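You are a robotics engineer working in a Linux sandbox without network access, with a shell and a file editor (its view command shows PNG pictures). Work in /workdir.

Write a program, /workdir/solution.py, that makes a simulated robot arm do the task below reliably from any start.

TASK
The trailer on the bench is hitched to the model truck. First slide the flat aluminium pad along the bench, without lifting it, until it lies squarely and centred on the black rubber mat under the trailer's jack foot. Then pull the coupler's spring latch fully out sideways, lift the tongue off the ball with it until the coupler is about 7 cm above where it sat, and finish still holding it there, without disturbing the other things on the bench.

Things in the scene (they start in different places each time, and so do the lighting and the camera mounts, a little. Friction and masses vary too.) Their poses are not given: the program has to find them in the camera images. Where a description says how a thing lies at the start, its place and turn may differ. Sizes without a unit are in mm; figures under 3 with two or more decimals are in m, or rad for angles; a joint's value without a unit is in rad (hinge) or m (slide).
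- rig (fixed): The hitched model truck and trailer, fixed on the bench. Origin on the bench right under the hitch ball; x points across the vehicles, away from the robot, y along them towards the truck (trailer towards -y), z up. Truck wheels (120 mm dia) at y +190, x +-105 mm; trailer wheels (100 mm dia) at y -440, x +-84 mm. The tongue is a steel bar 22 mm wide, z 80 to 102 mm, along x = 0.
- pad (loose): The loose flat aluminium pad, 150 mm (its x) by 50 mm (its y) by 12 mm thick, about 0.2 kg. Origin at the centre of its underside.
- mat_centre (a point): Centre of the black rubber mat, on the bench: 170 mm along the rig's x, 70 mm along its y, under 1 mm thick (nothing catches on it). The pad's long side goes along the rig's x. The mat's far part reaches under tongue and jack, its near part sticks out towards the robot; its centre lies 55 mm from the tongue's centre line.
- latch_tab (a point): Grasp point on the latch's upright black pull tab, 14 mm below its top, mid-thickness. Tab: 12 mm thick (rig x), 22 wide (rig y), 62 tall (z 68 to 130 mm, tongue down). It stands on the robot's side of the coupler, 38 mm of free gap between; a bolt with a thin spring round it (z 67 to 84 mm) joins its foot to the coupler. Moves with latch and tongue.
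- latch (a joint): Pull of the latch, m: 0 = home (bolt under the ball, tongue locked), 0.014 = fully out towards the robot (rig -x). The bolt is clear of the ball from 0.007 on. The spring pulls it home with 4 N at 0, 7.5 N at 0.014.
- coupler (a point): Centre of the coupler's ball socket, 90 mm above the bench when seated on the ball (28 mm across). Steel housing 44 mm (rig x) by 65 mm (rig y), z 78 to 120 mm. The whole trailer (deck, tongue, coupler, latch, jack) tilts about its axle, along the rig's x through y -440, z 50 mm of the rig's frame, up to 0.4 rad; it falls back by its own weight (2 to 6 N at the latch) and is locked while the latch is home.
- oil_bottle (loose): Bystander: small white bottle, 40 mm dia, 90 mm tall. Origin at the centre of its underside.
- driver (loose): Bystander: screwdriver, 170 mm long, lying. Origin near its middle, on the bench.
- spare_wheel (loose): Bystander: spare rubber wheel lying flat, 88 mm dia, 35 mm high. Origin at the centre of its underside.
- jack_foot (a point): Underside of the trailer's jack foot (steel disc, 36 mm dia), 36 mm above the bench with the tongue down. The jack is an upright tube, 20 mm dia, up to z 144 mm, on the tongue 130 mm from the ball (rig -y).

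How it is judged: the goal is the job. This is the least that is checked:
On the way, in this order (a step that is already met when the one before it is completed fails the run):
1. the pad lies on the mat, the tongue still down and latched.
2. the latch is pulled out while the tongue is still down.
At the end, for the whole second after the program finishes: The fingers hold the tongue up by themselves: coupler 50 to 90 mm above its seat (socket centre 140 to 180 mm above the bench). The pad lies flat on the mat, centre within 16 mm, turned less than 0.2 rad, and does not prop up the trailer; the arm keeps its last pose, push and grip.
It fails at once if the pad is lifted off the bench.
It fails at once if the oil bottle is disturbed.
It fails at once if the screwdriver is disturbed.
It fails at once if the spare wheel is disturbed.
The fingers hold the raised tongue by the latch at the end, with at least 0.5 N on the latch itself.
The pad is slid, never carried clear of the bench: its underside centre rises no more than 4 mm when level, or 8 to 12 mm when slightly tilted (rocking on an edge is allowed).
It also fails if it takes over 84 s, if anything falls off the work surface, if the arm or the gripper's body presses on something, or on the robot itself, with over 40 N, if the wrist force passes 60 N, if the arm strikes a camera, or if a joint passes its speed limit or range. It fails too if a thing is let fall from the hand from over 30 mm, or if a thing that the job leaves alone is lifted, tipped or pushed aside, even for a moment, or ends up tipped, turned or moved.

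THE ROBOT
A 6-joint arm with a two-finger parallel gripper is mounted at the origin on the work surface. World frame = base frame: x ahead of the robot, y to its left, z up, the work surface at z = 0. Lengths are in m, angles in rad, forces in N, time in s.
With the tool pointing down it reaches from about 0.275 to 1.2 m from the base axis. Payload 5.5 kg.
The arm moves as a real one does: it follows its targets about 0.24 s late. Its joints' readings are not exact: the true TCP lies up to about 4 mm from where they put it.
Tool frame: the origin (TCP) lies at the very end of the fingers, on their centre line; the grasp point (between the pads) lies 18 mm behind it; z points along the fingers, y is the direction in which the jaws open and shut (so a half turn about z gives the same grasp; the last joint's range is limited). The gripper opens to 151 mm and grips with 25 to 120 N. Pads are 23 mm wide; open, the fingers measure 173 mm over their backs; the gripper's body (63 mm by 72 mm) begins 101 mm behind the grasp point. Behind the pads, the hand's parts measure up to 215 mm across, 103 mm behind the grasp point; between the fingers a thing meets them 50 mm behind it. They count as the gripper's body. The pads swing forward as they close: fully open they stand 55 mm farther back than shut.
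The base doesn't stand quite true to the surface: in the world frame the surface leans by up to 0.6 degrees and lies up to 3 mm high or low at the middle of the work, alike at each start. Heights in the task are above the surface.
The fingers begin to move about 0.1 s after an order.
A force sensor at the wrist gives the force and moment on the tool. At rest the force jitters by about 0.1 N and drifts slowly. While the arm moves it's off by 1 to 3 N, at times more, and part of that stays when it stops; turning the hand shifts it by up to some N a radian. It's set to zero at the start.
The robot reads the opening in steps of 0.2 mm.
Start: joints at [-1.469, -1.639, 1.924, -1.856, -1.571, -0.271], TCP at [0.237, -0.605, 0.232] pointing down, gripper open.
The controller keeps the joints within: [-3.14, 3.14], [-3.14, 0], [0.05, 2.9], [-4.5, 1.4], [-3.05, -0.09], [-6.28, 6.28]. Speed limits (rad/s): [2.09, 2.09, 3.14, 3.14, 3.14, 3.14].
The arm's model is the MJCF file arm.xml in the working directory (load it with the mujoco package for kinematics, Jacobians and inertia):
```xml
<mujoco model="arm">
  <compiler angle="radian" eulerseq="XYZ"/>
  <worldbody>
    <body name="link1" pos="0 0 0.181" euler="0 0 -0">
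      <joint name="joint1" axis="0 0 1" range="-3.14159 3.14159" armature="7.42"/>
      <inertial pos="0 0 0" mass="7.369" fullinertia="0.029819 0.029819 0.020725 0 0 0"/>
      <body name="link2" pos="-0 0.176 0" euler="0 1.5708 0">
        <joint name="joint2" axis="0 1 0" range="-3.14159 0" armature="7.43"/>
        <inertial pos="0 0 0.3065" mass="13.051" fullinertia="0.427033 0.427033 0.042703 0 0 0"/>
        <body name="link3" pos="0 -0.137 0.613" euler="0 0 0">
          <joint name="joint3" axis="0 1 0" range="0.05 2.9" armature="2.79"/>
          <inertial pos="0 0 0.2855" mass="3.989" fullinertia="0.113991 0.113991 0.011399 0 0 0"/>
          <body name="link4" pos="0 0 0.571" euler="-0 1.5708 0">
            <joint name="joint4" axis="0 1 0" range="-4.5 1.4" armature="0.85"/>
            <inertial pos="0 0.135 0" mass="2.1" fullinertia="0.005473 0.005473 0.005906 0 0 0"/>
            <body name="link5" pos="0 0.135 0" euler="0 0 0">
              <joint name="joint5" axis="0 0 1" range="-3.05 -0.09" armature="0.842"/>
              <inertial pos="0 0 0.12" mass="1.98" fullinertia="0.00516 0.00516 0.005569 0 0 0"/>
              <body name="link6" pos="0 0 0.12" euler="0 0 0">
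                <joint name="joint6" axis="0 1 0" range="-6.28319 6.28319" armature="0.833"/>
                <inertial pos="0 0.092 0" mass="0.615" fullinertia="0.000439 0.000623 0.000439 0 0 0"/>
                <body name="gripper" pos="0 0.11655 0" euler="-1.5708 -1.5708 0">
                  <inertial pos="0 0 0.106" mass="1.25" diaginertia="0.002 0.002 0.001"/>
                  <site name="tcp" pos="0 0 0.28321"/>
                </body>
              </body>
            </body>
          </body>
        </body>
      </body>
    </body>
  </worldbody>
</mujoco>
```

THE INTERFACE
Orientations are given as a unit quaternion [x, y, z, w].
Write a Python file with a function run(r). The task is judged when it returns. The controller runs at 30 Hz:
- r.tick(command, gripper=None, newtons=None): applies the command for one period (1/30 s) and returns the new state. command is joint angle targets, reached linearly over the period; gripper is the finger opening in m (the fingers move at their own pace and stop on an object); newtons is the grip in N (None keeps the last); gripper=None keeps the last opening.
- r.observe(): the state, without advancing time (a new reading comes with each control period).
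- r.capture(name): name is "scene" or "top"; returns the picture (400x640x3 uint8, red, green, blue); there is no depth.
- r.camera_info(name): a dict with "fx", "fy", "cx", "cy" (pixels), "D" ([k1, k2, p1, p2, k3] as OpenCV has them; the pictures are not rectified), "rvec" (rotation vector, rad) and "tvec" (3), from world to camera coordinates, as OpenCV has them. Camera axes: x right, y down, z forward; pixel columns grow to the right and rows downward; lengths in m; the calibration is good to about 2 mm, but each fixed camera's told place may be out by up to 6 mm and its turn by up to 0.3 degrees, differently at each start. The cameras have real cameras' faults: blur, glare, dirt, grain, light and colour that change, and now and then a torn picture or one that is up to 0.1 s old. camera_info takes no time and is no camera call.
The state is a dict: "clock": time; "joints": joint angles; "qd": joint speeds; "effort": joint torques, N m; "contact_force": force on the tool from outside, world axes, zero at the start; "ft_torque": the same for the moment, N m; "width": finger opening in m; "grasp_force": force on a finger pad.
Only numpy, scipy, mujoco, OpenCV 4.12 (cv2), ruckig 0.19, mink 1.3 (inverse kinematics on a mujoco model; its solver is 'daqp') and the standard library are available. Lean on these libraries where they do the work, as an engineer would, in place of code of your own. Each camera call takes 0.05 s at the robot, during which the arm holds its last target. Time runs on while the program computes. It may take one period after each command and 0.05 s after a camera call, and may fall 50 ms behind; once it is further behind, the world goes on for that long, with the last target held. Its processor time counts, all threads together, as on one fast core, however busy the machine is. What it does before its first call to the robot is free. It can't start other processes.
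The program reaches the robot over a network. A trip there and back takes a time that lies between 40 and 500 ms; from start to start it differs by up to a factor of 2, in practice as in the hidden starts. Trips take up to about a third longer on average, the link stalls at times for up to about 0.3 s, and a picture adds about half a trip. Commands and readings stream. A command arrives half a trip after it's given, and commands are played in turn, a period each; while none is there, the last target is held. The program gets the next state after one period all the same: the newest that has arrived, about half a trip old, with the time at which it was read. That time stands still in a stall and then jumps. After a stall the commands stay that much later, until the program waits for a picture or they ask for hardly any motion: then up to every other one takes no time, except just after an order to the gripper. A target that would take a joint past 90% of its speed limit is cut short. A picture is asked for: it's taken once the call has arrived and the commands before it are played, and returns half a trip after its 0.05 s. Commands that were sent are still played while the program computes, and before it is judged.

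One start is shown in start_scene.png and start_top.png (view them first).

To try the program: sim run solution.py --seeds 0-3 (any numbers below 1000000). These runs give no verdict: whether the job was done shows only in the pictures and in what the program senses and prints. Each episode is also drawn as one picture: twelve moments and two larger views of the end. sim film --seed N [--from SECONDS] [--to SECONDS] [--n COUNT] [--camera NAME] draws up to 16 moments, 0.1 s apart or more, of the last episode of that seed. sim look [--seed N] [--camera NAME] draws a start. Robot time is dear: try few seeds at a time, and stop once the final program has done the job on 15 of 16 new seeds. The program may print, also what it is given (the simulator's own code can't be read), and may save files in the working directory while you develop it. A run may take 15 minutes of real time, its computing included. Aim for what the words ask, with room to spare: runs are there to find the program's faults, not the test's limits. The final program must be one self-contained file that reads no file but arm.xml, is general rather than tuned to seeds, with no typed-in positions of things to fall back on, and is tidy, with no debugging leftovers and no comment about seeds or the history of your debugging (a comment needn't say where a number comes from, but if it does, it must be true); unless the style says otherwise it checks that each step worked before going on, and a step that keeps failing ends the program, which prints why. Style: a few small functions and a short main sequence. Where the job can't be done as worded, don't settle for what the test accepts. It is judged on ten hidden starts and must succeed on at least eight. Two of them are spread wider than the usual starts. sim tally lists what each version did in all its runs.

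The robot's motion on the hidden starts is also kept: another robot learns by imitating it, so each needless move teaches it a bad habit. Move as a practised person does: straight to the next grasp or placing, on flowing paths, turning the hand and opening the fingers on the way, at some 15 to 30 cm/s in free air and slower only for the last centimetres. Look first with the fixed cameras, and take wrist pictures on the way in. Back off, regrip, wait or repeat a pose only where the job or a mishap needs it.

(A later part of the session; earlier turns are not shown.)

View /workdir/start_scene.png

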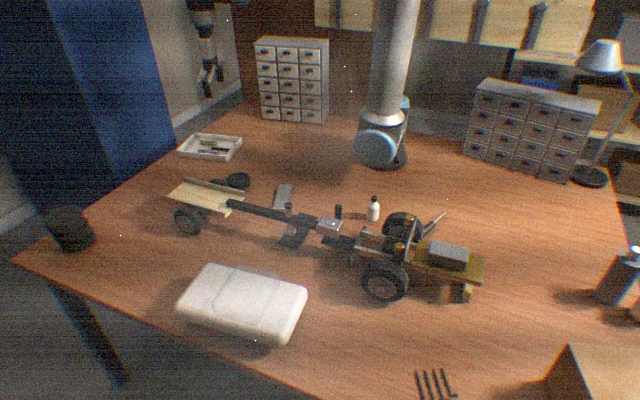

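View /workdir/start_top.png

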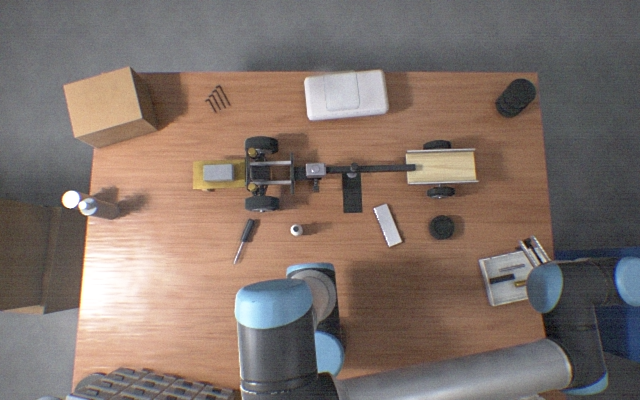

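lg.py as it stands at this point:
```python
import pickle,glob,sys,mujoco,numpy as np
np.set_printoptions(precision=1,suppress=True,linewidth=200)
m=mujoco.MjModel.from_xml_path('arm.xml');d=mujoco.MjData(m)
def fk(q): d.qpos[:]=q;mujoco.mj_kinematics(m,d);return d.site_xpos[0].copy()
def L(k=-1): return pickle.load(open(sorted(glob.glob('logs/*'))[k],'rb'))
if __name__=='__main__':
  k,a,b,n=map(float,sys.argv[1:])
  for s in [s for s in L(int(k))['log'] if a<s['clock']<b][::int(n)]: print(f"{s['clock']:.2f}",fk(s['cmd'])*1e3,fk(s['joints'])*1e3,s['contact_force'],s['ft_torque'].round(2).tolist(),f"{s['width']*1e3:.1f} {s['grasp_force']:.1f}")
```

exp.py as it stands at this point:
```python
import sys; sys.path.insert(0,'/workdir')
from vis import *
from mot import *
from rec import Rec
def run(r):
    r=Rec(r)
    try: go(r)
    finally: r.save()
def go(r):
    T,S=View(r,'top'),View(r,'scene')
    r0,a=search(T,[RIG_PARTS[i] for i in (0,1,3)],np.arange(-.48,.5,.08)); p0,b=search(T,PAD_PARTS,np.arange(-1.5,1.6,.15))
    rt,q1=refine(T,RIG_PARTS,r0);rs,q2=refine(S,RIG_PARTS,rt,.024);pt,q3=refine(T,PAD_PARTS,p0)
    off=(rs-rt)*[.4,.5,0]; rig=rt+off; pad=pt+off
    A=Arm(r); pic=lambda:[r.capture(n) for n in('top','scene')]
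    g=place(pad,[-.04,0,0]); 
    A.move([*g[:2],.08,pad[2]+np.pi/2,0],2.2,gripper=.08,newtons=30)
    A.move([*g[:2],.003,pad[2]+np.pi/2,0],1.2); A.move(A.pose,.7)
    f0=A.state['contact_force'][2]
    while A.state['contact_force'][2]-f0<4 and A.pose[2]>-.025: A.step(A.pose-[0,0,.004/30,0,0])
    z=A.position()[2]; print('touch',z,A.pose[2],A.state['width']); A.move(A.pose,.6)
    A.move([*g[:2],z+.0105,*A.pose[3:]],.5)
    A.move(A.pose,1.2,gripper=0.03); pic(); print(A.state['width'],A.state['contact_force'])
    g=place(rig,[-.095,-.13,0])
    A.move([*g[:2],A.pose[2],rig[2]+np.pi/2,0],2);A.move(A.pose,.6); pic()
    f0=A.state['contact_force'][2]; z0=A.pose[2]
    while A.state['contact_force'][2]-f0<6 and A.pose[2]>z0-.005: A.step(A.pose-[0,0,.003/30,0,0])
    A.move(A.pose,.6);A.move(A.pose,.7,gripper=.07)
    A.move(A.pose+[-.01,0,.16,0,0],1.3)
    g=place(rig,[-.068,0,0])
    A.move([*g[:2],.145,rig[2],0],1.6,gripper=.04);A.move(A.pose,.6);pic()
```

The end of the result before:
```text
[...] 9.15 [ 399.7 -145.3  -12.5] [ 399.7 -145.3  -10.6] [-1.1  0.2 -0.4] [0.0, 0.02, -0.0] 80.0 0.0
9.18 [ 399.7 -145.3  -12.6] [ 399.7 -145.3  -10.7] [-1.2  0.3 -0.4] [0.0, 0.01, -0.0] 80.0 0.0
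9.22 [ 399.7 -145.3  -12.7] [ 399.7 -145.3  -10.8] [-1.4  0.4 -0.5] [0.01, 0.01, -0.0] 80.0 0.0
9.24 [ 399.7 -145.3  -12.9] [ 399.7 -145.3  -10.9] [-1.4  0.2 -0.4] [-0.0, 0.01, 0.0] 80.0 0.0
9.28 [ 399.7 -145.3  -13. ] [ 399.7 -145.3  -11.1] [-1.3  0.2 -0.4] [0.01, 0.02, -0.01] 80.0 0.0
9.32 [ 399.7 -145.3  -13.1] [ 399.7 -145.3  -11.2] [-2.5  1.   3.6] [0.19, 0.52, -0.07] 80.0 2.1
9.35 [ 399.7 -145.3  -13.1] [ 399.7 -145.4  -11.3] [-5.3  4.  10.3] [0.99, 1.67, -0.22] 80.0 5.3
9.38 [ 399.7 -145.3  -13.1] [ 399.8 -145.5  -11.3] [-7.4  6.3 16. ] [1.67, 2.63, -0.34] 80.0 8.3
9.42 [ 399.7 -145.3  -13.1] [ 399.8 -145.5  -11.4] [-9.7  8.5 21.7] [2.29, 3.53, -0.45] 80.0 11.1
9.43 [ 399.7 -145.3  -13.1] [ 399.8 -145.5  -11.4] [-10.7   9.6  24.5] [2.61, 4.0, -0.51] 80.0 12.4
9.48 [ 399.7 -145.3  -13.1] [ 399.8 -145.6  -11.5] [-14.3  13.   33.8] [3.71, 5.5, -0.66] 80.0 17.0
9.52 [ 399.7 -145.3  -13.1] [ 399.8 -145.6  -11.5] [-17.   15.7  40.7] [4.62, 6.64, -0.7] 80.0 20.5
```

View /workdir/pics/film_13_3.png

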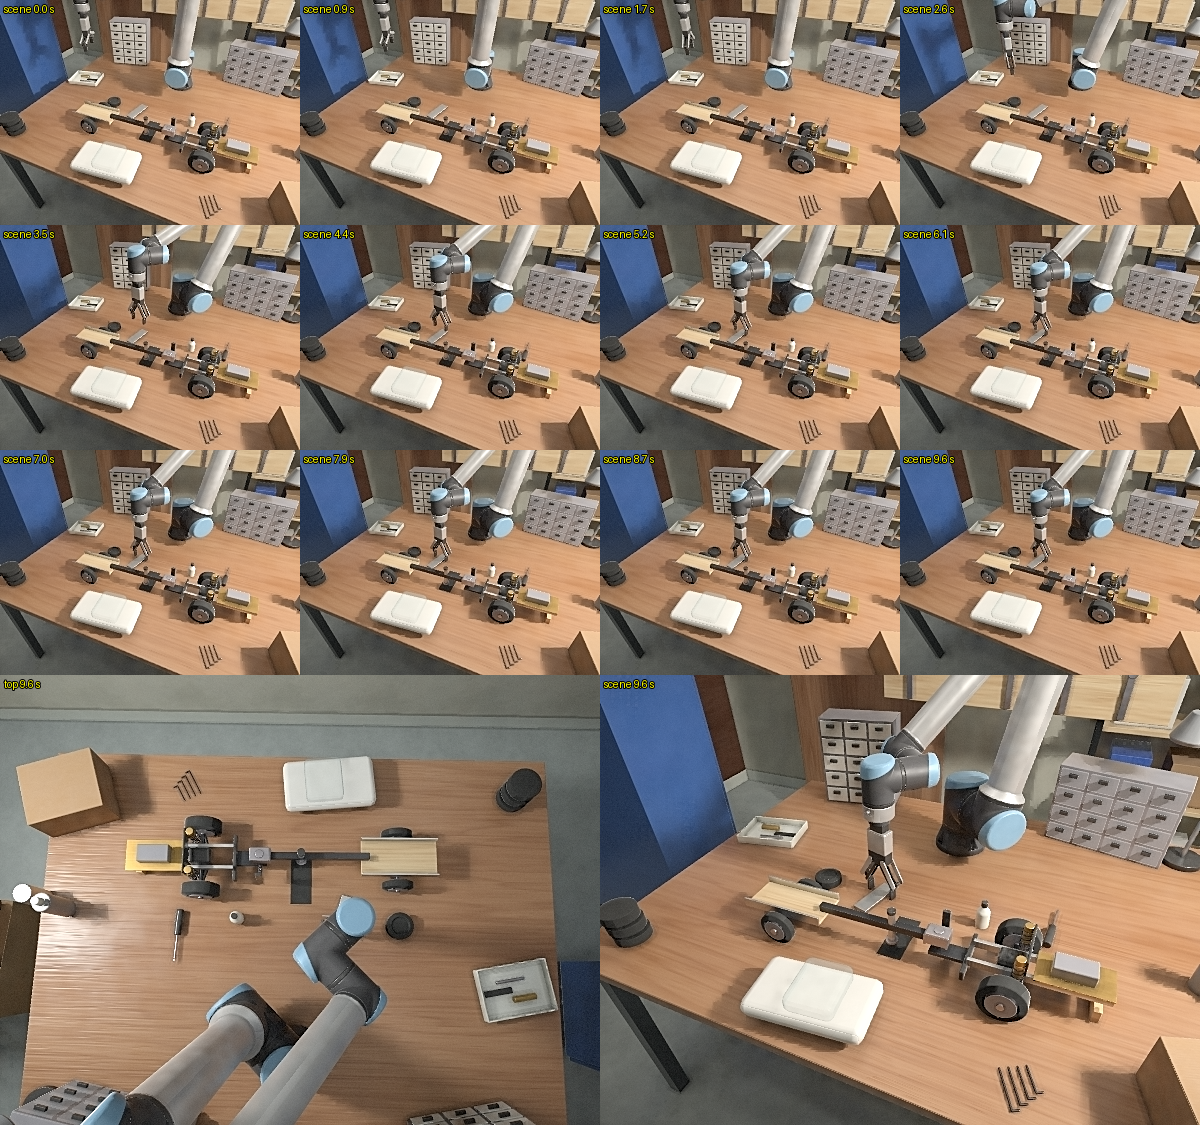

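```bash
cd /workdir; python - <<'E'
s=open('exp.py').read()
s=s[:s.index("    A.move([*g[:2],.003")]+'''    A.move([*g[:2],.001,pad[2]+np.pi/2,0],1.2); A.move(A.pose,.5); pic()
    for w in np.linspace(.08,.053,20): A.step(A.pose,gripper=w)
    A.move(A.pose,.4)
    while A.state['grasp_force']<4 and w>.04: w-=.0015/30; A.step(A.pose,gripper=w)
    print('w',w); A.move(A.pose,1); pic()
    f0=A.state['contact_force'][2]; z0=A.pose[2]
    while A.state['contact_force'][2]-f0<20 and A.pose[2]>z0-.0015: A.step(A.pose-[0,0,.0007/30,0,0])
    A.move(A.pose,.8); A.move([*A.pose[:2],z0,*A.pose[3:]],.5);A.move(A.pose,.5)
    g=place(rig,[-.095,-.13,0])
    A.move([*g[:2],A.pose[2],rig[2]+np.pi/2,0],3);A.move(A.pose,.6); pic()
    A.move(A.pose,.5,gripper=.07)
    A.move(A.pose+[-.01,0,.16,0,0],1.3)
    g=place(rig,[-.079,0,0])
    A.move([*g[:2],.145,rig[2],0],1.6,gripper=.064);A.move(A.pose,.6);pic()
    A.move([*g[:2],.098,rig[2],0],1.6);A.move(A.pose,.6);pic()
    f0=A.state['contact_force'][0];w=.064
    while A.state['contact_force'][0]-f0<2.5 and w>.012: w-=.02/30; A.step(A.pose,gripper=w)
    w0=A.state['width']; print('onset',w0,'err',(w0-.038)/2)
    u=np.array([np.cos(rig[2]),np.sin(rig[2]),0,0,0]); p0=A.pose.copy(); p1=p0+u*(w0/2-.006-.011)
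    for t in np.linspace(0,1,45): A.step(p0+t*(p1-p0),gripper=w+(.012-w)*t)
    A.move(A.pose,1,gripper=0.0)
    for i in range(150):
        if A.state['contact_force'][0]-f0>10: break
        A.step(A.pose-u*.001/30)
    A.move(A.pose,1);A.move(A.pose+u*.001,.5);A.move(A.pose,.5)
    ax=place(rig,[0,-.44,.05]); p0=A.pose.copy()
    for t in np.linspace(0,1,90):
        a=.16*(10*t**3-15*t**4+6*t**5)
        A.step([*(ax+Rotation.from_rotvec(u[:3]*a).apply(p0[:3]-ax)),p0[3],a])
    A.move(A.pose,1.5);pic()
'''
open('exp.py','w').write(s.replace('newtons=30','newtons=25'))
E
sim run exp.py --seeds 3;  python lg.py -1 5 50 5
```

```text
seed 3: ran (44.13 s, 0.71 s of it while the program computed)
  peaks (forces smoothed over 0.04 s; joint_speed as a share of its limit): {'wrist_N': 16.65, 'joint_speed': 0.63}
  printed:
    w 0.0495999999999999
    onset 0.028165 err -0.0049175
    logs/1799224496.313.pkl
seed 3 drawn, picture: /workdir/pics/film_14_3.png
1 run
5.02 [ 399.7 -145.3    1. ] [ 399.7 -145.3    2.2] [-1.2  0.2 -0.8] [0.0, 0.01, -0.0] 80.0 0.0
5.78 [ 399.7 -145.3    1. ] [ 399.7 -145.3    1. ] [-0.7  0.3 -0.7] [0.02, 0.02, 0.0] 80.0 0.0
5.94 [ 399.7 -145.3    1. ] [ 399.7 -145.3    1. ] [-0.8  0.3 -0.8] [0.0, 0.02, 0.01] 80.0 0.0
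6.10 [ 399.7 -145.3    1. ] [ 399.7 -145.3    1. ] [-0.9  0.2 -0.7] [0.01, 0.01, 0.0] 74.6 0.0
6.27 [ 399.7 -145.3    1. ] [ 399.7 -145.3    1. ] [-0.9  0.3 -0.7] [-0.0, 0.0, 0.0] 67.5 0.0
6.43 [ 399.7 -145.3    1. ] [ 399.7 -145.3    1. ] [-0.9  0.3 -0.6] [0.01, -0.0, 0.0] 60.4 0.0
6.60 [ 399.7 -145.3    1. ] [ 399.7 -145.3    1. ] [-1.3  0.4 -0.4] [-0.01, 0.07, 0.01] 53.3 0.0
6.78 [ 399.7 -145.3    1. ] [ 399.7 -145.3    1. ] [-1.   0.5 -0.4] [0.0, 0.01, -0.0] 53.1 0.0
6.94 [ 399.7 -145.3    1. ] [ 399.7 -145.3    1. ] [-1.   0.4 -0.5] [0.02, 0.01, -0.01] 53.1 0.0
7.11 [ 399.7 -145.3    1. ] [ 399.7 -145.3    1. ] [-0.9  0.4 -0.4] [0.01, 0.01, 0.0] 52.9 0.0
7.28 [ 399.7 -145.3    1. ] [ 399.7 -145.3    1. ] [-1.   0.5 -0.5] [0.02, 0.0, 0.0] 52.7 0.0
7.44 [ 399.7 -145.3    1. ] [ 399.7 -145.3    1. ] [-0.9  1.1  0.2] [0.29, -0.03, 0.0] 52.5 0.3
7.61 [ 399.7 -145.3    1. ] [ 399.7 -145.3    1. ] [-0.8  1.1  0.2] [0.3, -0.04, 0.02] 52.2 0.3
7.76 [ 399.7 -145.3    1. ] [ 399.7 -145.3    1. ] [-0.9  0.9  0.1] [0.23, -0.01, 0.01] 52.0 0.3
7.94 [ 399.7 -145.3    1. ] [ 399.7 -145.3    1. ] [-1.   1.   0.3] [0.3, -0.04, 0.01] 51.6 0.3
8.10 [ 399.7 -145.3    1. ] [ 399.7 -145.3    1. ] [-0.8  1.   0. ] [0.27, -0.03, 0.01] 51.4 0.3
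8.27 [ 399.7 -145.3    1. ] [ 399.7 -145.3    1. ] [-0.8  0.9  0.1] [0.28, -0.02, 0.01] 51.2 0.3
8.44 [ 399.7 -145.3    1. ] [ 399.7 -145.3    1. ] [-0.8  1.2  0.2] [0.3, -0.04, 0.02] 51.0 0.3
8.61 [ 399.7 -145.3    1. ] [ 399.7 -145.3    1. ] [-0.8  1.   0. ] [0.32, -0.04, 0.01] 50.7 0.4
8.78 [ 399.7 -145.3    1. ] [ 399.8 -145.3    1. ] [-1.2  1.3  1. ] [0.33, 0.08, 0.03] 50.5 1.5
8.94 [ 399.7 -145.3    1. ] [ 399.8 -145.4    1.1] [-1.2  1.2  1.6] [0.32, 0.1, 0.04] 50.3 3.3
9.11 [ 399.7 -145.3    1. ] [ 399.8 -145.4    1.1] [-1.5  1.5  2.3] [0.36, 0.16, 0.04] 50.1 5.5
9.28 [ 399.7 -145.3    1. ] [ 399.8 -145.4    1.1] [-1.8  1.3  3.1] [0.43, 0.24, 0.03] 49.9 7.8
9.43 [ 399.7 -145.3    1. ] [ 399.9 -145.4    1.1] [-1.8  1.4  3.2] [0.43, 0.23, 0.04] 49.9 8.4
9.61 [ 399.7 -145.3    1. ] [ 399.9 -145.4    1.1] [-1.8  1.3  3.2] [0.42, 0.22, 0.04] 49.9 8.4
9.77 [ 399.7 -145.3    1. ] [ 399.9 -145.4    1.1] [-1.6  1.3  3.3] [0.43, 0.22, 0.04] 49.9 8.4
9.94 [ 399.7 -145.3    1. ] [ 399.9 -145.4    1.1] [-1.6  1.4  3.3] [0.43, 0.22, 0.04] 49.9 8.4
10.69 [ 399.7 -145.3    0.9] [ 399.9 -145.4    1.1] [-1.6  1.3  3.2] [0.42, 0.22, 0.04] 49.9 8.4
10.86 [ 399.7 -145.3    0.8] [ 399.9 -145.4    1.1] [-1.7  1.4  3.3] [0.45, 0.26, 0.04] 49.9 8.4
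11.03 [ 399.7 -145.3    0.7] [ 399.9 -145.4    1.1] [-2.1  1.6  4.5] [0.51, 0.36, 0.03] 49.9 8.5
11.19 [ 399.7 -145.3    0.6] [ 399.9 -145.5    1.1] [-2.3  2.   6.2] [0.59, 0.47, 0.04] 49.9 8.6
11.35 [ 399.7 -145.3    0.5] [ 400.  -145.6    1.1] [-2.6  2.   7.4] [0.66, 0.56, 0.03] 49.9 8.7
11.53 [ 399.7 -145.3    0.3] [ 400.1 -145.7    1. ] [-2.9  2.1  9.2] [0.75, 0.68, 0.04] 49.9 8.8
11.69 [ 399.7 -145.3    0.2] [ 400.2 -145.7    1. ] [-3.3  2.5 11. ] [0.84, 0.79, 0.05] 49.9 8.9
11.86 [ 399.7 -145.3    0.1] [ 400.3 -145.8    1. ] [-3.5  2.5 12.7] [0.93, 0.89, 0.04] 49.9 9.1
12.03 [ 399.7 -145.3   -0. ] [ 400.3 -145.9    0.9] [-3.8  2.6 13.9] [0.96, 0.96, 0.06] 49.9 9.2
12.18 [ 399.7 -145.3   -0.1] [ 400.4 -146.     0.9] [-3.7  3.  15.8] [1.03, 1.02, 0.06] 49.9 9.3
12.36 [ 399.7 -145.3   -0.2] [ 400.5 -146.     0.8] [-3.1  2.7 15.7] [0.95, 0.85, 0.08] 49.9 9.2
12.52 [ 399.7 -145.3   -0.4] [ 400.5 -146.     0.7] [-2.7  2.4 14.9] [0.87, 0.6, 0.12] 49.9 9.1
12.69 [ 399.7 -145.3   -0.5] [ 400.6 -146.1    0.6] [-1.9  2.1 14. ] [0.67, 0.27, 0.1] 49.9 8.9
12.86 [ 399.7 -145.3   -0.5] [ 400.6 -146.1    0.6] [-2.   1.9 13.5] [0.64, 0.28, 0.11] 49.9 8.8
12.99 [ 399.7 -145.3   -0.5] [ 400.6 -146.1    0.5] [-1.4  2.  13.6] [0.65, 0.05, 0.11] 49.9 8.7
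13.19 [ 399.7 -145.3   -0.5] [ 400.6 -146.1    0.4] [-1.6  1.7 14. ] [0.62, 0.11, 0.1] 49.9 8.6
13.36 [ 399.7 -145.3   -0.5] [ 400.6 -146.1    0.4] [-2.   2.3 15.2] [0.78, 0.3, 0.1] 49.9 8.7
13.53 [ 399.7 -145.3   -0.5] [ 400.6 -146.1    0.4] [-1.5  1.9 14.2] [0.65, 0.15, 0.11] 49.9 8.6
13.69 [ 399.7 -145.3   -0.3] [ 400.6 -146.1    0.4] [-1.7  2.  14.4] [0.67, 0.15, 0.11] 49.9 8.6
13.85 [ 399.7 -145.3    0.5] [ 400.6 -146.1    0.4] [-1.6  1.7 14. ] [0.63, 0.12, 0.1] 49.9 8.6
14.02 [ 399.7 -145.3    1. ] [ 400.6 -146.1    0.5] [0.7 0.  7.1] [-0.17, -0.71, 0.03] 49.9 7.9
14.19 [ 399.7 -145.3    1. ] [ 400.1 -145.7    0.6] [-0.6 -0.1  0.9] [-0.22, -0.23, -0.02] 49.9 7.6
14.36 [ 399.7 -145.3    1. ] [ 399.7 -145.3    0.7] [-1.1  0.3 -2.4] [-0.06, -0.02, 0.0] 49.9 7.6
14.53 [ 399.7 -145.3    1. ] [ 399.6 -145.2    0.8] [-0.9  0.3 -2.7] [-0.05, -0.02, -0.01] 49.9 7.7
14.68 [ 399.8 -145.2    1. ] [ 399.6 -145.2    0.9] [-1.2  0.3 -2.6] [-0.06, -0.02, -0.0] 49.9 7.7
14.85 [ 400.8 -144.2    1. ] [ 399.6 -145.2    0.9] [-1.4  0.3 -2.5] [-0.06, -0.01, -0.01] 49.9 7.6
15.03 [ 403.5 -141.5    1. ] [ 399.8 -145.1    0.9] [-1.7 -0.  -2.7] [-0.07, 0.08, -0.02] 49.9 7.6
15.19 [ 408.4 -136.7    1. ] [ 400.6 -144.2    0.9] [-1.1 -0.1 -2.2] [-0.09, 0.08, -0.02] 49.9 7.6
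15.36 [ 415.5 -129.6    1. ] [ 402.9 -141.9    0.9] [-1.3 -0.1 -2.1] [-0.1, 0.1, -0.03] 49.9 7.6
15.53 [ 424.8 -120.3    1. ] [ 407.  -137.8    0.8] [-1.1 -0.2 -2.5] [-0.1, 0.11, -0.02] 49.9 7.6
15.69 [ 436.  -109.2    1. ] [ 413.3 -131.6    0.9] [-0.7 -0.3 -2.5] [-0.1, 0.1, -0.02] 49.9 7.6
15.86 [448.5 -96.7   1. ] [ 421.8 -123.3    0.9] [-2.  -0.3 -3. ] [-0.09, 0.09, -0.02] 49.9 7.6
16.02 [461.8 -83.4   1. ] [ 432.1 -113.1    0.9] [-1.8 -0.8 -3. ] [-0.08, 0.09, -0.03] 49.9 7.6
16.19 [475.2 -70.    1. ] [ 444.  -101.4    1. ] [-1.3 -0.8 -2.4] [-0.08, 0.08, -0.02] 49.9 7.6
16.36 [488.1 -57.1   1. ] [456.8 -88.7   1. ] [-1.8 -0.9 -2.3] [-0.06, 0.07, -0.02] 49.9 7.6
16.52 [499.9 -45.4   1. ] [469.9 -75.6   1. ] [-1.8 -0.7 -2.7] [-0.06, 0.06, -0.01] 49.9 7.6
16.69 [510.  -35.3   1. ] [482.8 -62.7   1. ] [-1.8 -0.8 -2. ] [-0.06, 0.05, -0.03] 49.9 7.6
16.86 [518.  -27.3   1. ] [494.8 -50.7   1. ] [-1.5  0.5 -2.6] [-0.03, 0.06, -0.02] 49.9 7.6
17.01 [523.8 -21.5   1. ] [504.4 -41.1   1. ] [-1.2  0.2 -1.9] [-0.03, 0.03, -0.01] 49.9 7.6
17.19 [527.3 -18.    1. ] [514.1 -31.3   1. ] [-0.8  0.6 -2.2] [-0.02, 0.02, -0.01] 49.9 7.6
17.36 [528.9 -16.4   1. ] [520.6 -24.6   0.9] [-1.5 -0.3 -2. ] [-0.01, 0.02, -0.03] 49.9 7.6
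17.52 [529.3 -16.1   1. ] [524.9 -20.4   0.9] [-1.3  0.2 -2.9] [-0.01, 0.02, -0.02] 49.9 7.6
17.69 [529.3 -16.1   1. ] [527.5 -17.7   0.9] [-1.2 -0.1 -1.8] [-0.02, 0.03, -0.01] 49.9 7.6
17.86 [529.3 -16.1   1. ] [528.6 -16.6   0.9] [-1.5  0.2 -2.1] [-0.04, 0.04, -0.01] 49.9 7.6
18.02 [529.3 -16.1   1. ] [528.9 -16.2   0.9] [-1.3 -0.1 -2.1] [-0.03, 0.05, -0.01] 49.9 7.6
18.77 [529.3 -16.1   1. ] [529.1 -16.    0.9] [-1.3 -0.1 -1.9] [-0.05, 0.06, -0.02] 49.9 7.6
18.93 [529.3 -16.1   1. ] [529.1 -16.    0.9] [-1.3 -0.1 -2. ] [-0.05, 0.05, -0.01] 49.9 7.6
19.10 [529.3 -16.1   1. ] [529.3 -16.1   1. ] [-1.  -0.1 -0.1] [0.0, 0.0, -0.01] 66.9 0.0
19.27 [529.3 -16.1   1. ] [529.3 -16.1   1. ] [-1.3 -0.  -0.1] [0.0, 0.01, -0.0] 70.1 0.0
19.43 [529.  -16.1   5.6] [529.3 -16.1   1. ] [-1.1 -0.2 -0.2] [-0.0, 0.0, -0.01] 70.1 0.0
19.59 [527.9 -16.1  23.4] [529.2 -16.1   1.3] [-1.  -0.2 -0.4] [-0.0, 0.01, -0.01] 70.1 0.0
19.77 [525.9 -16.1  54.6] [528.8 -16.1   5.8] [-0.9 -0.5 -0.6] [0.0, 0.0, -0.01] 70.1 0.0
19.93 [523.6 -16.1  92.5] [528.  -16.1  20. ] [-2.5 -0.2 -0.8] [0.01, -0.0, -0.0] 70.1 0.0
20.08 [521.4 -16.1 127.4] [527.1 -16.3  42.7] [-1.3  0.4 -1.5] [-0.0, -0.0, 0.0] 70.1 0.0
20.27 [519.9 -16.1 151.1] [525.4 -16.5  79. ] [-1.  -0.2 -0.5] [-0.0, 0.01, 0.0] 70.1 0.0
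20.43 [519.3 -16.1 160.4] [523.6 -16.6 112.4] [-1.2 -0.6 -0.2] [0.01, 0.01, 0.0] 70.1 0.0
20.60 [519.3 -16.  161. ] [521.7 -16.5 138.4] [-1.4  0.   0.6] [0.0, 0.03, -0.01] 70.1 0.0
20.77 [519.9 -12.9 160.6] [520.4 -16.3 152.8] [-2.2 -0.4 -0.5] [0.01, 0.03, 0.0] 70.1 0.0
20.93 [521.8  -2.6 159.3] [519.7 -15.8 158.3] [-0.8 -0.   0.1] [-0.02, 0.03, 0.0] 64.1 0.0
21.10 [525.2  15.4 157.1] [520.1 -12.9 159.8] [-1.9 -0.3 -0.1] [-0.07, 0.04, -0.0] 64.1 0.0
21.26 [529.6  38.9 154.2] [521.5  -5.1 159.4] [-1.5  0.3 -0.6] [-0.07, 0.02, 0.0] 64.1 0.0
21.43 [534.4  64.1 151.1] [524.5  10.5 157.7] [-1.6  1.1 -0.2] [-0.07, 0.01, 0.0] 64.1 0.0
21.60 [538.7  86.8 148.4] [528.6  31.1 155.2] [-1.8  0.1  0.9] [-0.03, 0.01, -0.01] 64.1 0.0
21.77 [541.8 103.3 146.3] [533.1  54.4 152.4] [0.5 0.5 0.1] [0.02, -0.01, -0.0] 64.1 0.0
21.93 [543.4 112.  145.3] [537.2  76.8 149.6] [-0.7  0.4  0.4] [0.06, -0.02, -0.0] 64.1 0.0
22.10 [543.8 114.1 145. ] [540.5  94.7 147.5] [ 0.   0.1 -0.5] [0.08, -0.03, -0.0] 64.1 0.0
22.27 [543.8 114.1 145. ] [542.4 106.1 146. ] [-0.3  0.4 -0.1] [0.07, -0.03, -0.0] 64.1 0.0
22.43 [543.8 114.1 145. ] [543.3 111.4 145.3] [-0.1 -0.3 -0.3] [0.04, -0.02, 0.0] 64.1 0.0
22.59 [543.8 114.1 145. ] [543.6 113.2 145.1] [ 0.3 -0.7 -0.2] [0.01, -0.01, -0.01] 64.1 0.0
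23.36 [543.8 114.1 145. ] [543.8 114.1 145. ] [ 0.7 -0.4 -0.4] [-0.0, -0.02, 0.01] 64.1 0.0
23.52 [543.8 114.1 144.2] [543.8 114.1 145. ] [ 0.7 -0.3 -0.5] [0.0, -0.02, 0.01] 64.1 0.0
23.69 [543.8 114.1 141.1] [543.8 114.1 145. ] [ 0.4 -0.5 -0.3] [0.0, -0.02, 0.0] 64.1 0.0
23.86 [543.8 114.1 135.1] [543.8 114.1 144.2] [ 0.4 -0.  -0.2] [-0.01, -0.02, 0.0] 64.1 0.0
24.02 [543.8 114.1 127. ] [543.9 114.1 141.6] [0.8 0.1 0.2] [-0.01, -0.01, -0.0] 64.1 0.0
24.19 [543.8 114.1 117.8] [543.9 114.1 136.7] [ 0.1 -0.3 -0.1] [-0.0, -0.02, 0.0] 64.1 0.0
24.35 [543.8 114.1 109.4] [543.9 114.1 129.9] [ 0.5 -0.  -0.4] [-0.01, -0.01, -0.01] 64.1 0.0
24.52 [543.8 114.1 102.9] [543.9 114.1 121.2] [ 0.2 -0.6 -0. ] [-0.0, -0.01, 0.0] 64.1 0.0
24.69 [543.8 114.1  99.2] [543.9 114.1 112.9] [ 0.6 -0.8  0.1] [-0.01, -0.02, 0.0] 64.1 0.0
24.86 [543.8 114.1  98. ] [543.8 114.1 106. ] [ 0.4 -0.  -0.9] [0.02, -0.02, 0.01] 64.1 0.0
25.02 [543.8 114.1  98. ] [543.8 114.1 101.4] [ 0.5  0.1 -0.3] [-0.01, -0.02, 0.0] 64.1 0.0
25.19 [543.8 114.1  98. ] [543.8 114.1  99.2] [ 0.2 -0.1 -0.3] [0.0, -0.02, -0.0] 64.1 0.0
25.36 [543.8 114.1  98. ] [543.8 114.1  98.4] [ 0.5 -0.3 -0.3] [-0.01, -0.01, 0.0] 64.1 0.0
25.52 [543.8 114.1  98. ] [543.8 114.1  98.1] [ 0.3 -0.3 -0.3] [-0.0, -0.02, 0.0] 64.1 0.0
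26.27 [543.8 114.1  98. ] [543.8 114.1  98. ] [ 0.2 -0.1 -0.3] [0.0, -0.01, 0.02] 64.1 0.0
26.43 [543.8 114.1  98. ] [543.8 114.1  98. ] [ 0.2 -0.3 -0.4] [0.0, -0.02, -0.0] 62.3 0.0
26.60 [543.8 114.1  98. ] [543.8 114.1  98. ] [ 0.2 -0.2 -0.2] [-0.0, -0.01, 0.01] 59.3 0.0
26.77 [543.8 114.1  98. ] [543.8 114.1  98. ] [ 0.2 -0.3 -0.4] [0.01, -0.02, 0.0] 56.1 0.0
26.93 [543.8 114.1  98. ] [543.8 114.1  98. ] [ 0.3 -0.4 -0.4] [-0.0, -0.03, -0.0] 52.7 0.0
27.10 [543.8 114.1  98. ] [543.8 114.1  98. ] [ 0.1 -0.2 -0.4] [0.0, -0.02, 0.01] 49.5 0.0
27.27 [543.8 114.1  98. ] [543.8 114.1  98. ] [ 0.3 -0.4 -0.2] [0.01, -0.01, 0.01] 46.0 0.0
27.43 [543.8 114.1  98. ] [543.8 114.1  98. ] [ 0.2 -0.3 -0.5] [-0.01, -0.01, 0.0] 42.8 0.0
27.60 [543.8 114.1  98. ] [543.8 114.1  98. ] [ 0.3 -0.4 -0.5] [-0.01, -0.02, 0.01] 39.3 0.0
27.77 [543.8 114.1  98. ] [543.8 114.1  98. ] [ 0.3 -0.4 -0.6] [0.0, -0.02, -0.0] 36.1 0.0
27.93 [543.8 114.1  98. ] [543.8 114.1  98. ] [ 0.3 -0.5 -0.4] [0.0, -0.02, 0.0] 32.7 0.0
28.10 [543.8 114.1  98. ] [543.8 114.1  98. ] [ 0.2 -0.5 -0.4] [0.01, -0.01, -0.0] 29.5 0.0
28.27 [543.7 114.1  98. ] [544.3 114.1  98.3] [ 4.4 -0.3 -0.9] [0.11, -1.6, 0.02] 26.2 2.1
28.43 [543.3 114.1  98. ] [544.5 114.   98.5] [ 5.1 -0.2  0.9] [0.13, -1.75, 0.02] 22.8 2.2
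28.59 [543.  114.1  98. ] [544.5 114.   98.5] [ 5.  -0.1  1.3] [0.08, -1.79, 0.03] 21.7 2.3
28.77 [542.7 114.1  98. ] [544.3 114.   98.6] [ 5.3 -0.4  1.9] [0.03, -1.87, 0.03] 20.6 2.4
28.93 [542.3 114.1  98. ] [544.1 114.   98.7] [ 5.5 -0.6  2.1] [-0.06, -1.94, 0.02] 19.3 2.5
29.10 [542.  114.1  98. ] [543.8 114.   98.8] [ 5.8 -0.6  2.8] [-0.08, -2.02, 0.02] 18.1 2.6
29.27 [541.7 114.1  98. ] [543.6 113.9  98.8] [ 5.9 -0.6  3.3] [-0.09, -2.1, 0.03] 17.0 2.7
29.43 [541.4 114.1  98. ] [543.3 113.9  98.9] [ 6.  -0.4  3.8] [-0.1, -2.17, 0.02] 15.7 2.8
29.60 [541.  114.1  98. ] [543.1 113.9  98.9] [ 6.5 -0.6  4. ] [-0.09, -2.27, 0.03] 14.6 2.9
29.77 [540.9 114.1  98. ] [542.8 113.9  99. ] [ 6.8 -0.5  4.4] [-0.1, -2.36, 0.03] 13.3 3.1
29.93 [540.9 114.1  98. ] [542.5 113.9  99. ] [ 7.1 -0.5  5.1] [-0.11, -2.43, 0.02] 12.0 3.2
30.10 [540.9 114.1  98. ] [542.5 113.9  99.2] [ 6.9 -0.3  6.8] [-0.02, -2.43, 0.1] 11.0 24.9
30.25 [540.9 114.1  98. ] [542.5 113.9  99.2] [ 6.8 -0.3  6.8] [-0.01, -2.43, 0.1] 11.0 24.9
30.42 [540.9 114.1  98. ] [542.4 113.9  99.2] [ 7.  -0.3  6.8] [-0.02, -2.43, 0.1] 11.0 24.9
30.60 [540.9 114.1  98. ] [542.4 113.9  99.2] [ 6.8 -0.4  7. ] [-0.02, -2.43, 0.1] 11.0 24.9
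30.77 [540.8 114.1  98. ] [542.4 113.9  99.2] [ 6.9 -0.5  6.9] [-0.01, -2.44, 0.1] 11.0 24.9
30.93 [540.6 114.1  98. ] [542.4 113.9  99.2] [ 6.9 -0.4  6.8] [-0.02, -2.43, 0.11] 11.0 24.9
31.10 [540.5 114.   98. ] [542.4 113.9  99.2] [ 6.9 -0.4  6.7] [-0.02, -2.44, 0.11] 11.0 24.9
31.27 [540.3 114.   98. ] [542.2 113.9  99.2] [ 7.1 -0.3  6.7] [-0.01, -2.45, 0.1] 11.0 24.9
31.43 [540.1 114.   98. ] [542.1 113.9  99.2] [ 7.  -0.4  6.7] [-0.02, -2.46, 0.1] 11.0 24.9
31.60 [540. 114.  98.] [541.9 113.9  99.2] [ 7.  -0.4  6.8] [-0.02, -2.47, 0.1] 11.0 24.9
31.77 [539.8 114.   98. ] [541.7 113.9  99.2] [ 7.1 -0.6  6.7] [-0.02, -2.51, 0.09] 11.0 24.9
31.93 [539.6 114.   98. ] [541.6 113.9  99.2] [ 7.1 -0.7  6.4] [-0.03, -2.51, 0.1] 11.0 24.9
32.09 [539.5 114.   98. ] [541.4 113.9  99.2] [ 7.1 -0.6  6.4] [-0.03, -2.53, 0.1] 11.0 24.8
32.27 [539.3 114.   98. ] [541.3 113.9  99.2] [ 7.2 -0.5  6.4] [-0.02, -2.55, 0.09] 11.0 24.8
32.43 [539.1 114.   98. ] [541.1 113.9  99.2] [ 7.1 -0.5  6.2] [-0.04, -2.56, 0.1] 11.0 24.8
32.60 [539. 114.  98.] [540.9 113.9  99.2] [ 7.1 -0.7  6.3] [-0.04, -2.57, 0.1] 11.0 24.8
32.77 [538.8 114.   98. ] [540.8 113.9  99.2] [ 7.1 -0.5  6.4] [-0.04, -2.6, 0.09] 11.0 24.8
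32.93 [538.6 114.   98. ] [540.6 113.9  99.2] [ 7.3 -0.6  6.3] [-0.04, -2.61, 0.1] 11.0 24.8
33.10 [538.5 114.   98. ] [540.4 113.9  99.2] [ 7.3 -0.5  6.5] [-0.04, -2.63, 0.1] 11.0 24.8
33.27 [538.3 114.   98. ] [540.3 113.9  99.2] [ 7.4 -0.4  6.2] [-0.05, -2.65, 0.1] 11.0 24.8
33.43 [538.1 114.   98. ] [540.1 113.9  99.2] [ 7.4 -0.6  6.2] [-0.05, -2.66, 0.1] 11.0 24.8
33.60 [538. 114.  98.] [540.  113.9  99.2] [ 7.3 -0.6  6.1] [-0.05, -2.68, 0.1] 11.0 24.8
33.76 [537.8 114.   98. ] [539.8 113.9  99.2] [ 7.5 -0.6  6.1] [-0.05, -2.69, 0.1] 11.0 24.8
33.93 [537.6 114.   98. ] [539.6 113.9  99.2] [ 7.3 -0.4  6. ] [-0.04, -2.71, 0.1] 11.0 24.8
34.09 [537.5 114.   98. ] [539.5 113.9  99.2] [ 7.4 -0.5  5.9] [-0.05, -2.73, 0.09] 11.0 24.8
34.27 [537.3 114.   98. ] [539.3 113.9  99.2] [ 7.9 -0.5  6. ] [-0.06, -2.74, 0.1] 11.0 24.8
34.43 [537.1 114.   98. ] [539.1 113.8  99.2] [ 7.5 -0.4  6. ] [-0.05, -2.76, 0.1] 11.0 24.8
34.59 [537. 114.  98.] [539.  113.9  99.2] [ 7.7 -0.4  5.7] [-0.05, -2.78, 0.1] 11.0 24.8
34.77 [536.8 114.   98. ] [538.8 113.8  99.2] [ 7.7 -0.4  5.6] [-0.05, -2.79, 0.1] 11.0 24.8
34.93 [536.6 114.   98. ] [538.6 113.8  99.2] [ 7.9 -0.5  5.8] [-0.06, -2.8, 0.1] 11.0 24.7
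35.08 [536.5 114.   98. ] [538.5 113.8  99.2] [ 7.7 -0.5  5.6] [-0.07, -2.83, 0.1] 11.0 24.7
35.26 [536.3 114.   98. ] [538.3 113.8  99.2] [ 7.8 -0.5  5.6] [-0.07, -2.84, 0.09] 11.0 24.7
35.43 [536.1 114.   98. ] [538.1 113.8  99.2] [ 7.7 -0.5  5.6] [-0.07, -2.85, 0.1] 11.0 24.7
35.60 [536. 114.  98.] [538.  113.8  99.2] [ 7.8 -0.6  5.6] [-0.07, -2.86, 0.1] 11.0 24.7
35.77 [535.9 114.   98. ] [537.8 113.8  99.2] [ 8.  -0.6  5.8] [-0.08, -2.89, 0.09] 11.0 24.7
35.92 [535.9 114.   98. ] [537.7 113.8  99.2] [ 8.1 -0.6  5.7] [-0.07, -2.9, 0.1] 11.0 24.7
36.09 [535.9 114.   98. ] [537.6 113.8  99.2] [ 8.7 -0.6  5.3] [-0.09, -3.14, 0.1] 11.0 24.6
36.27 [535.9 114.   98. ] [537.6 113.8  99.2] [ 9.1 -0.6  4.7] [-0.08, -3.23, 0.1] 11.0 24.6
36.43 [535.9 114.   98. ] [537.6 113.8  99.2] [ 8.8 -0.5  4.7] [-0.07, -3.27, 0.09] 11.0 24.6
36.60 [535.9 114.   98. ] [537.6 113.8  99.2] [ 9.  -0.6  4.7] [-0.08, -3.29, 0.09] 11.0 24.6
36.77 [535.9 114.   98. ] [537.6 113.8  99.2] [ 9.1 -0.5  4.8] [-0.07, -3.29, 0.09] 11.0 24.6
36.93 [536.5 114.   98. ] [537.6 113.8  99.2] [ 8.8 -0.7  4.8] [-0.07, -3.29, 0.09] 11.0 24.6
37.10 [536.9 114.   98. ] [537.6 113.8  99.2] [ 8.1 -0.6  5.6] [-0.06, -2.9, 0.1] 11.0 24.8
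37.26 [536.9 114.   98. ] [537.9 113.9  99.2] [ 8.1 -0.3  5.8] [0.02, -2.85, 0.1] 11.0 24.8
37.42 [536.9 114.   98. ] [538.2 113.9  99.2] [ 7.9 -0.3  6.1] [0.13, -2.82, 0.1] 11.0 24.8
37.60 [536.9 114.   98. ] [538.4 113.9  99.2] [ 7.9 -0.1  6.2] [0.14, -2.81, 0.1] 11.0 24.8
37.76 [536.9 114.   98. ] [538.5 113.9  99.2] [ 8.  -0.1  6. ] [0.14, -2.8, 0.1] 11.0 24.8
37.92 [536.9 114.   98.3] [538.5 113.9  99.2] [ 7.9 -0.1  6. ] [0.13, -2.81, 0.1] 11.0 24.8
38.09 [536.9 113.9  99.4] [538.5 113.9  99.2] [ 8.1 -0.2  5.6] [0.11, -2.81, 0.09] 11.0 24.8
38.25 [536.9 113.6 101.6] [538.3 113.8  99.3] [ 7.9 -0.7  3. ] [-0.06, -2.84, 0.1] 11.0 24.4
38.43 [536.9 113.2 105.1] [537.7 113.8  99.6] [ 8.3 -0.5 -4.3] [-0.08, -3.12, 0.09] 11.0 24.7
38.60 [536.9 112.6 109.8] [537.7 113.6 101.4] [ 8.5 -0.6 -4. ] [-0.1, -3.12, 0.07] 11.0 24.7
38.77 [536.9 111.7 115.6] [537.7 113.2 104.3] [ 8.  -0.4 -4. ] [-0.13, -3.16, 0.04] 11.0 24.7
38.92 [536.9 110.7 122.2] [537.7 112.8 108. ] [ 7.7 -0.7 -4.5] [-0.17, -3.21, 0.01] 11.0 24.7
39.08 [536.9 109.4 129.4] [537.7 112.  113.2] [ 8.7 -0.6 -3.5] [-0.23, -3.27, -0.03] 11.0 24.7
39.26 [537.  108.1 136.7] [537.8 111.  119.6] [ 9.5 -0.1 -3.8] [-0.28, -3.35, -0.08] 11.0 24.7
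39.43 [537.  106.6 143.8] [537.8 109.8 126.7] [ 9.4 -1.4 -3.9] [-0.38, -3.44, -0.15] 11.0 24.7
39.60 [537.  105.1 150.3] [537.8 108.5 133.9] [ 9.1 -0.6 -4.3] [-0.49, -3.53, -0.22] 11.0 24.7
39.77 [537.  103.7 156. ] [537.9 107.  140.9] [ 9.1 -0.9 -3.9] [-0.62, -3.63, -0.28] 11.0 24.7
39.93 [537.  102.6 160.6] [537.9 105.6 147.6] [ 9.5 -1.  -3.9] [-0.77, -3.72, -0.35] 11.0 24.7
40.10 [537.  101.7 164. ] [537.9 104.2 153.6] [10.1 -1.5 -4.7] [-0.92, -3.8, -0.42] 11.0 24.7
40.27 [537.  101.1 166.1] [538.  102.9 158.7] [10.2 -1.2 -4.2] [-1.06, -3.88, -0.47] 11.0 24.7
40.43 [537.  100.8 167.2] [538.  101.9 162.6] [10.5 -1.8 -4.6] [-1.19, -3.94, -0.53] 11.0 24.7
40.60 [537.  100.7 167.5] [538.  101.2 165.3] [10.1 -2.  -4.4] [-1.29, -4.0, -0.56] 11.0 24.7
40.77 [537.  100.7 167.5] [538.  100.8 166.9] [10.3 -1.6 -4.3] [-1.35, -4.04, -0.58] 11.0 24.7
40.93 [537.  100.7 167.5] [538.1 100.5 167.6] [10.8 -1.8 -4.2] [-1.42, -4.18, -0.61] 11.0 24.7
41.09 [537.  100.7 167.5] [538.1 100.5 167.9] [10.9 -2.  -4.4] [-1.45, -4.21, -0.62] 11.0 24.7
41.27 [537.  100.7 167.5] [538.1 100.4 168. ] [11.  -2.2 -4.4] [-1.45, -4.22, -0.61] 11.0 24.7
41.42 [537.  100.7 167.5] [538.1 100.4 168. ] [11.2 -2.1 -4.5] [-1.45, -4.23, -0.61] 11.0 24.7
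41.60 [537.  100.7 167.5] [538.1 100.4 168. ] [11.1 -2.1 -4.6] [-1.46, -4.22, -0.62] 11.0 24.7
41.77 [537.  100.7 167.5] [538.1 100.4 168. ] [11.1 -2.  -4.4] [-1.46, -4.22, -0.62] 11.0 24.7
41.92 [537.  100.7 167.5] [538.1 100.4 168. ] [11.1 -1.9 -4.6] [-1.46, -4.22, -0.62] 11.0 24.7
42.10 [537.  100.7 167.5] [538.1 100.4 168. ] [11.1 -2.1 -4.3] [-1.45, -4.22, -0.62] 11.0 24.7
```

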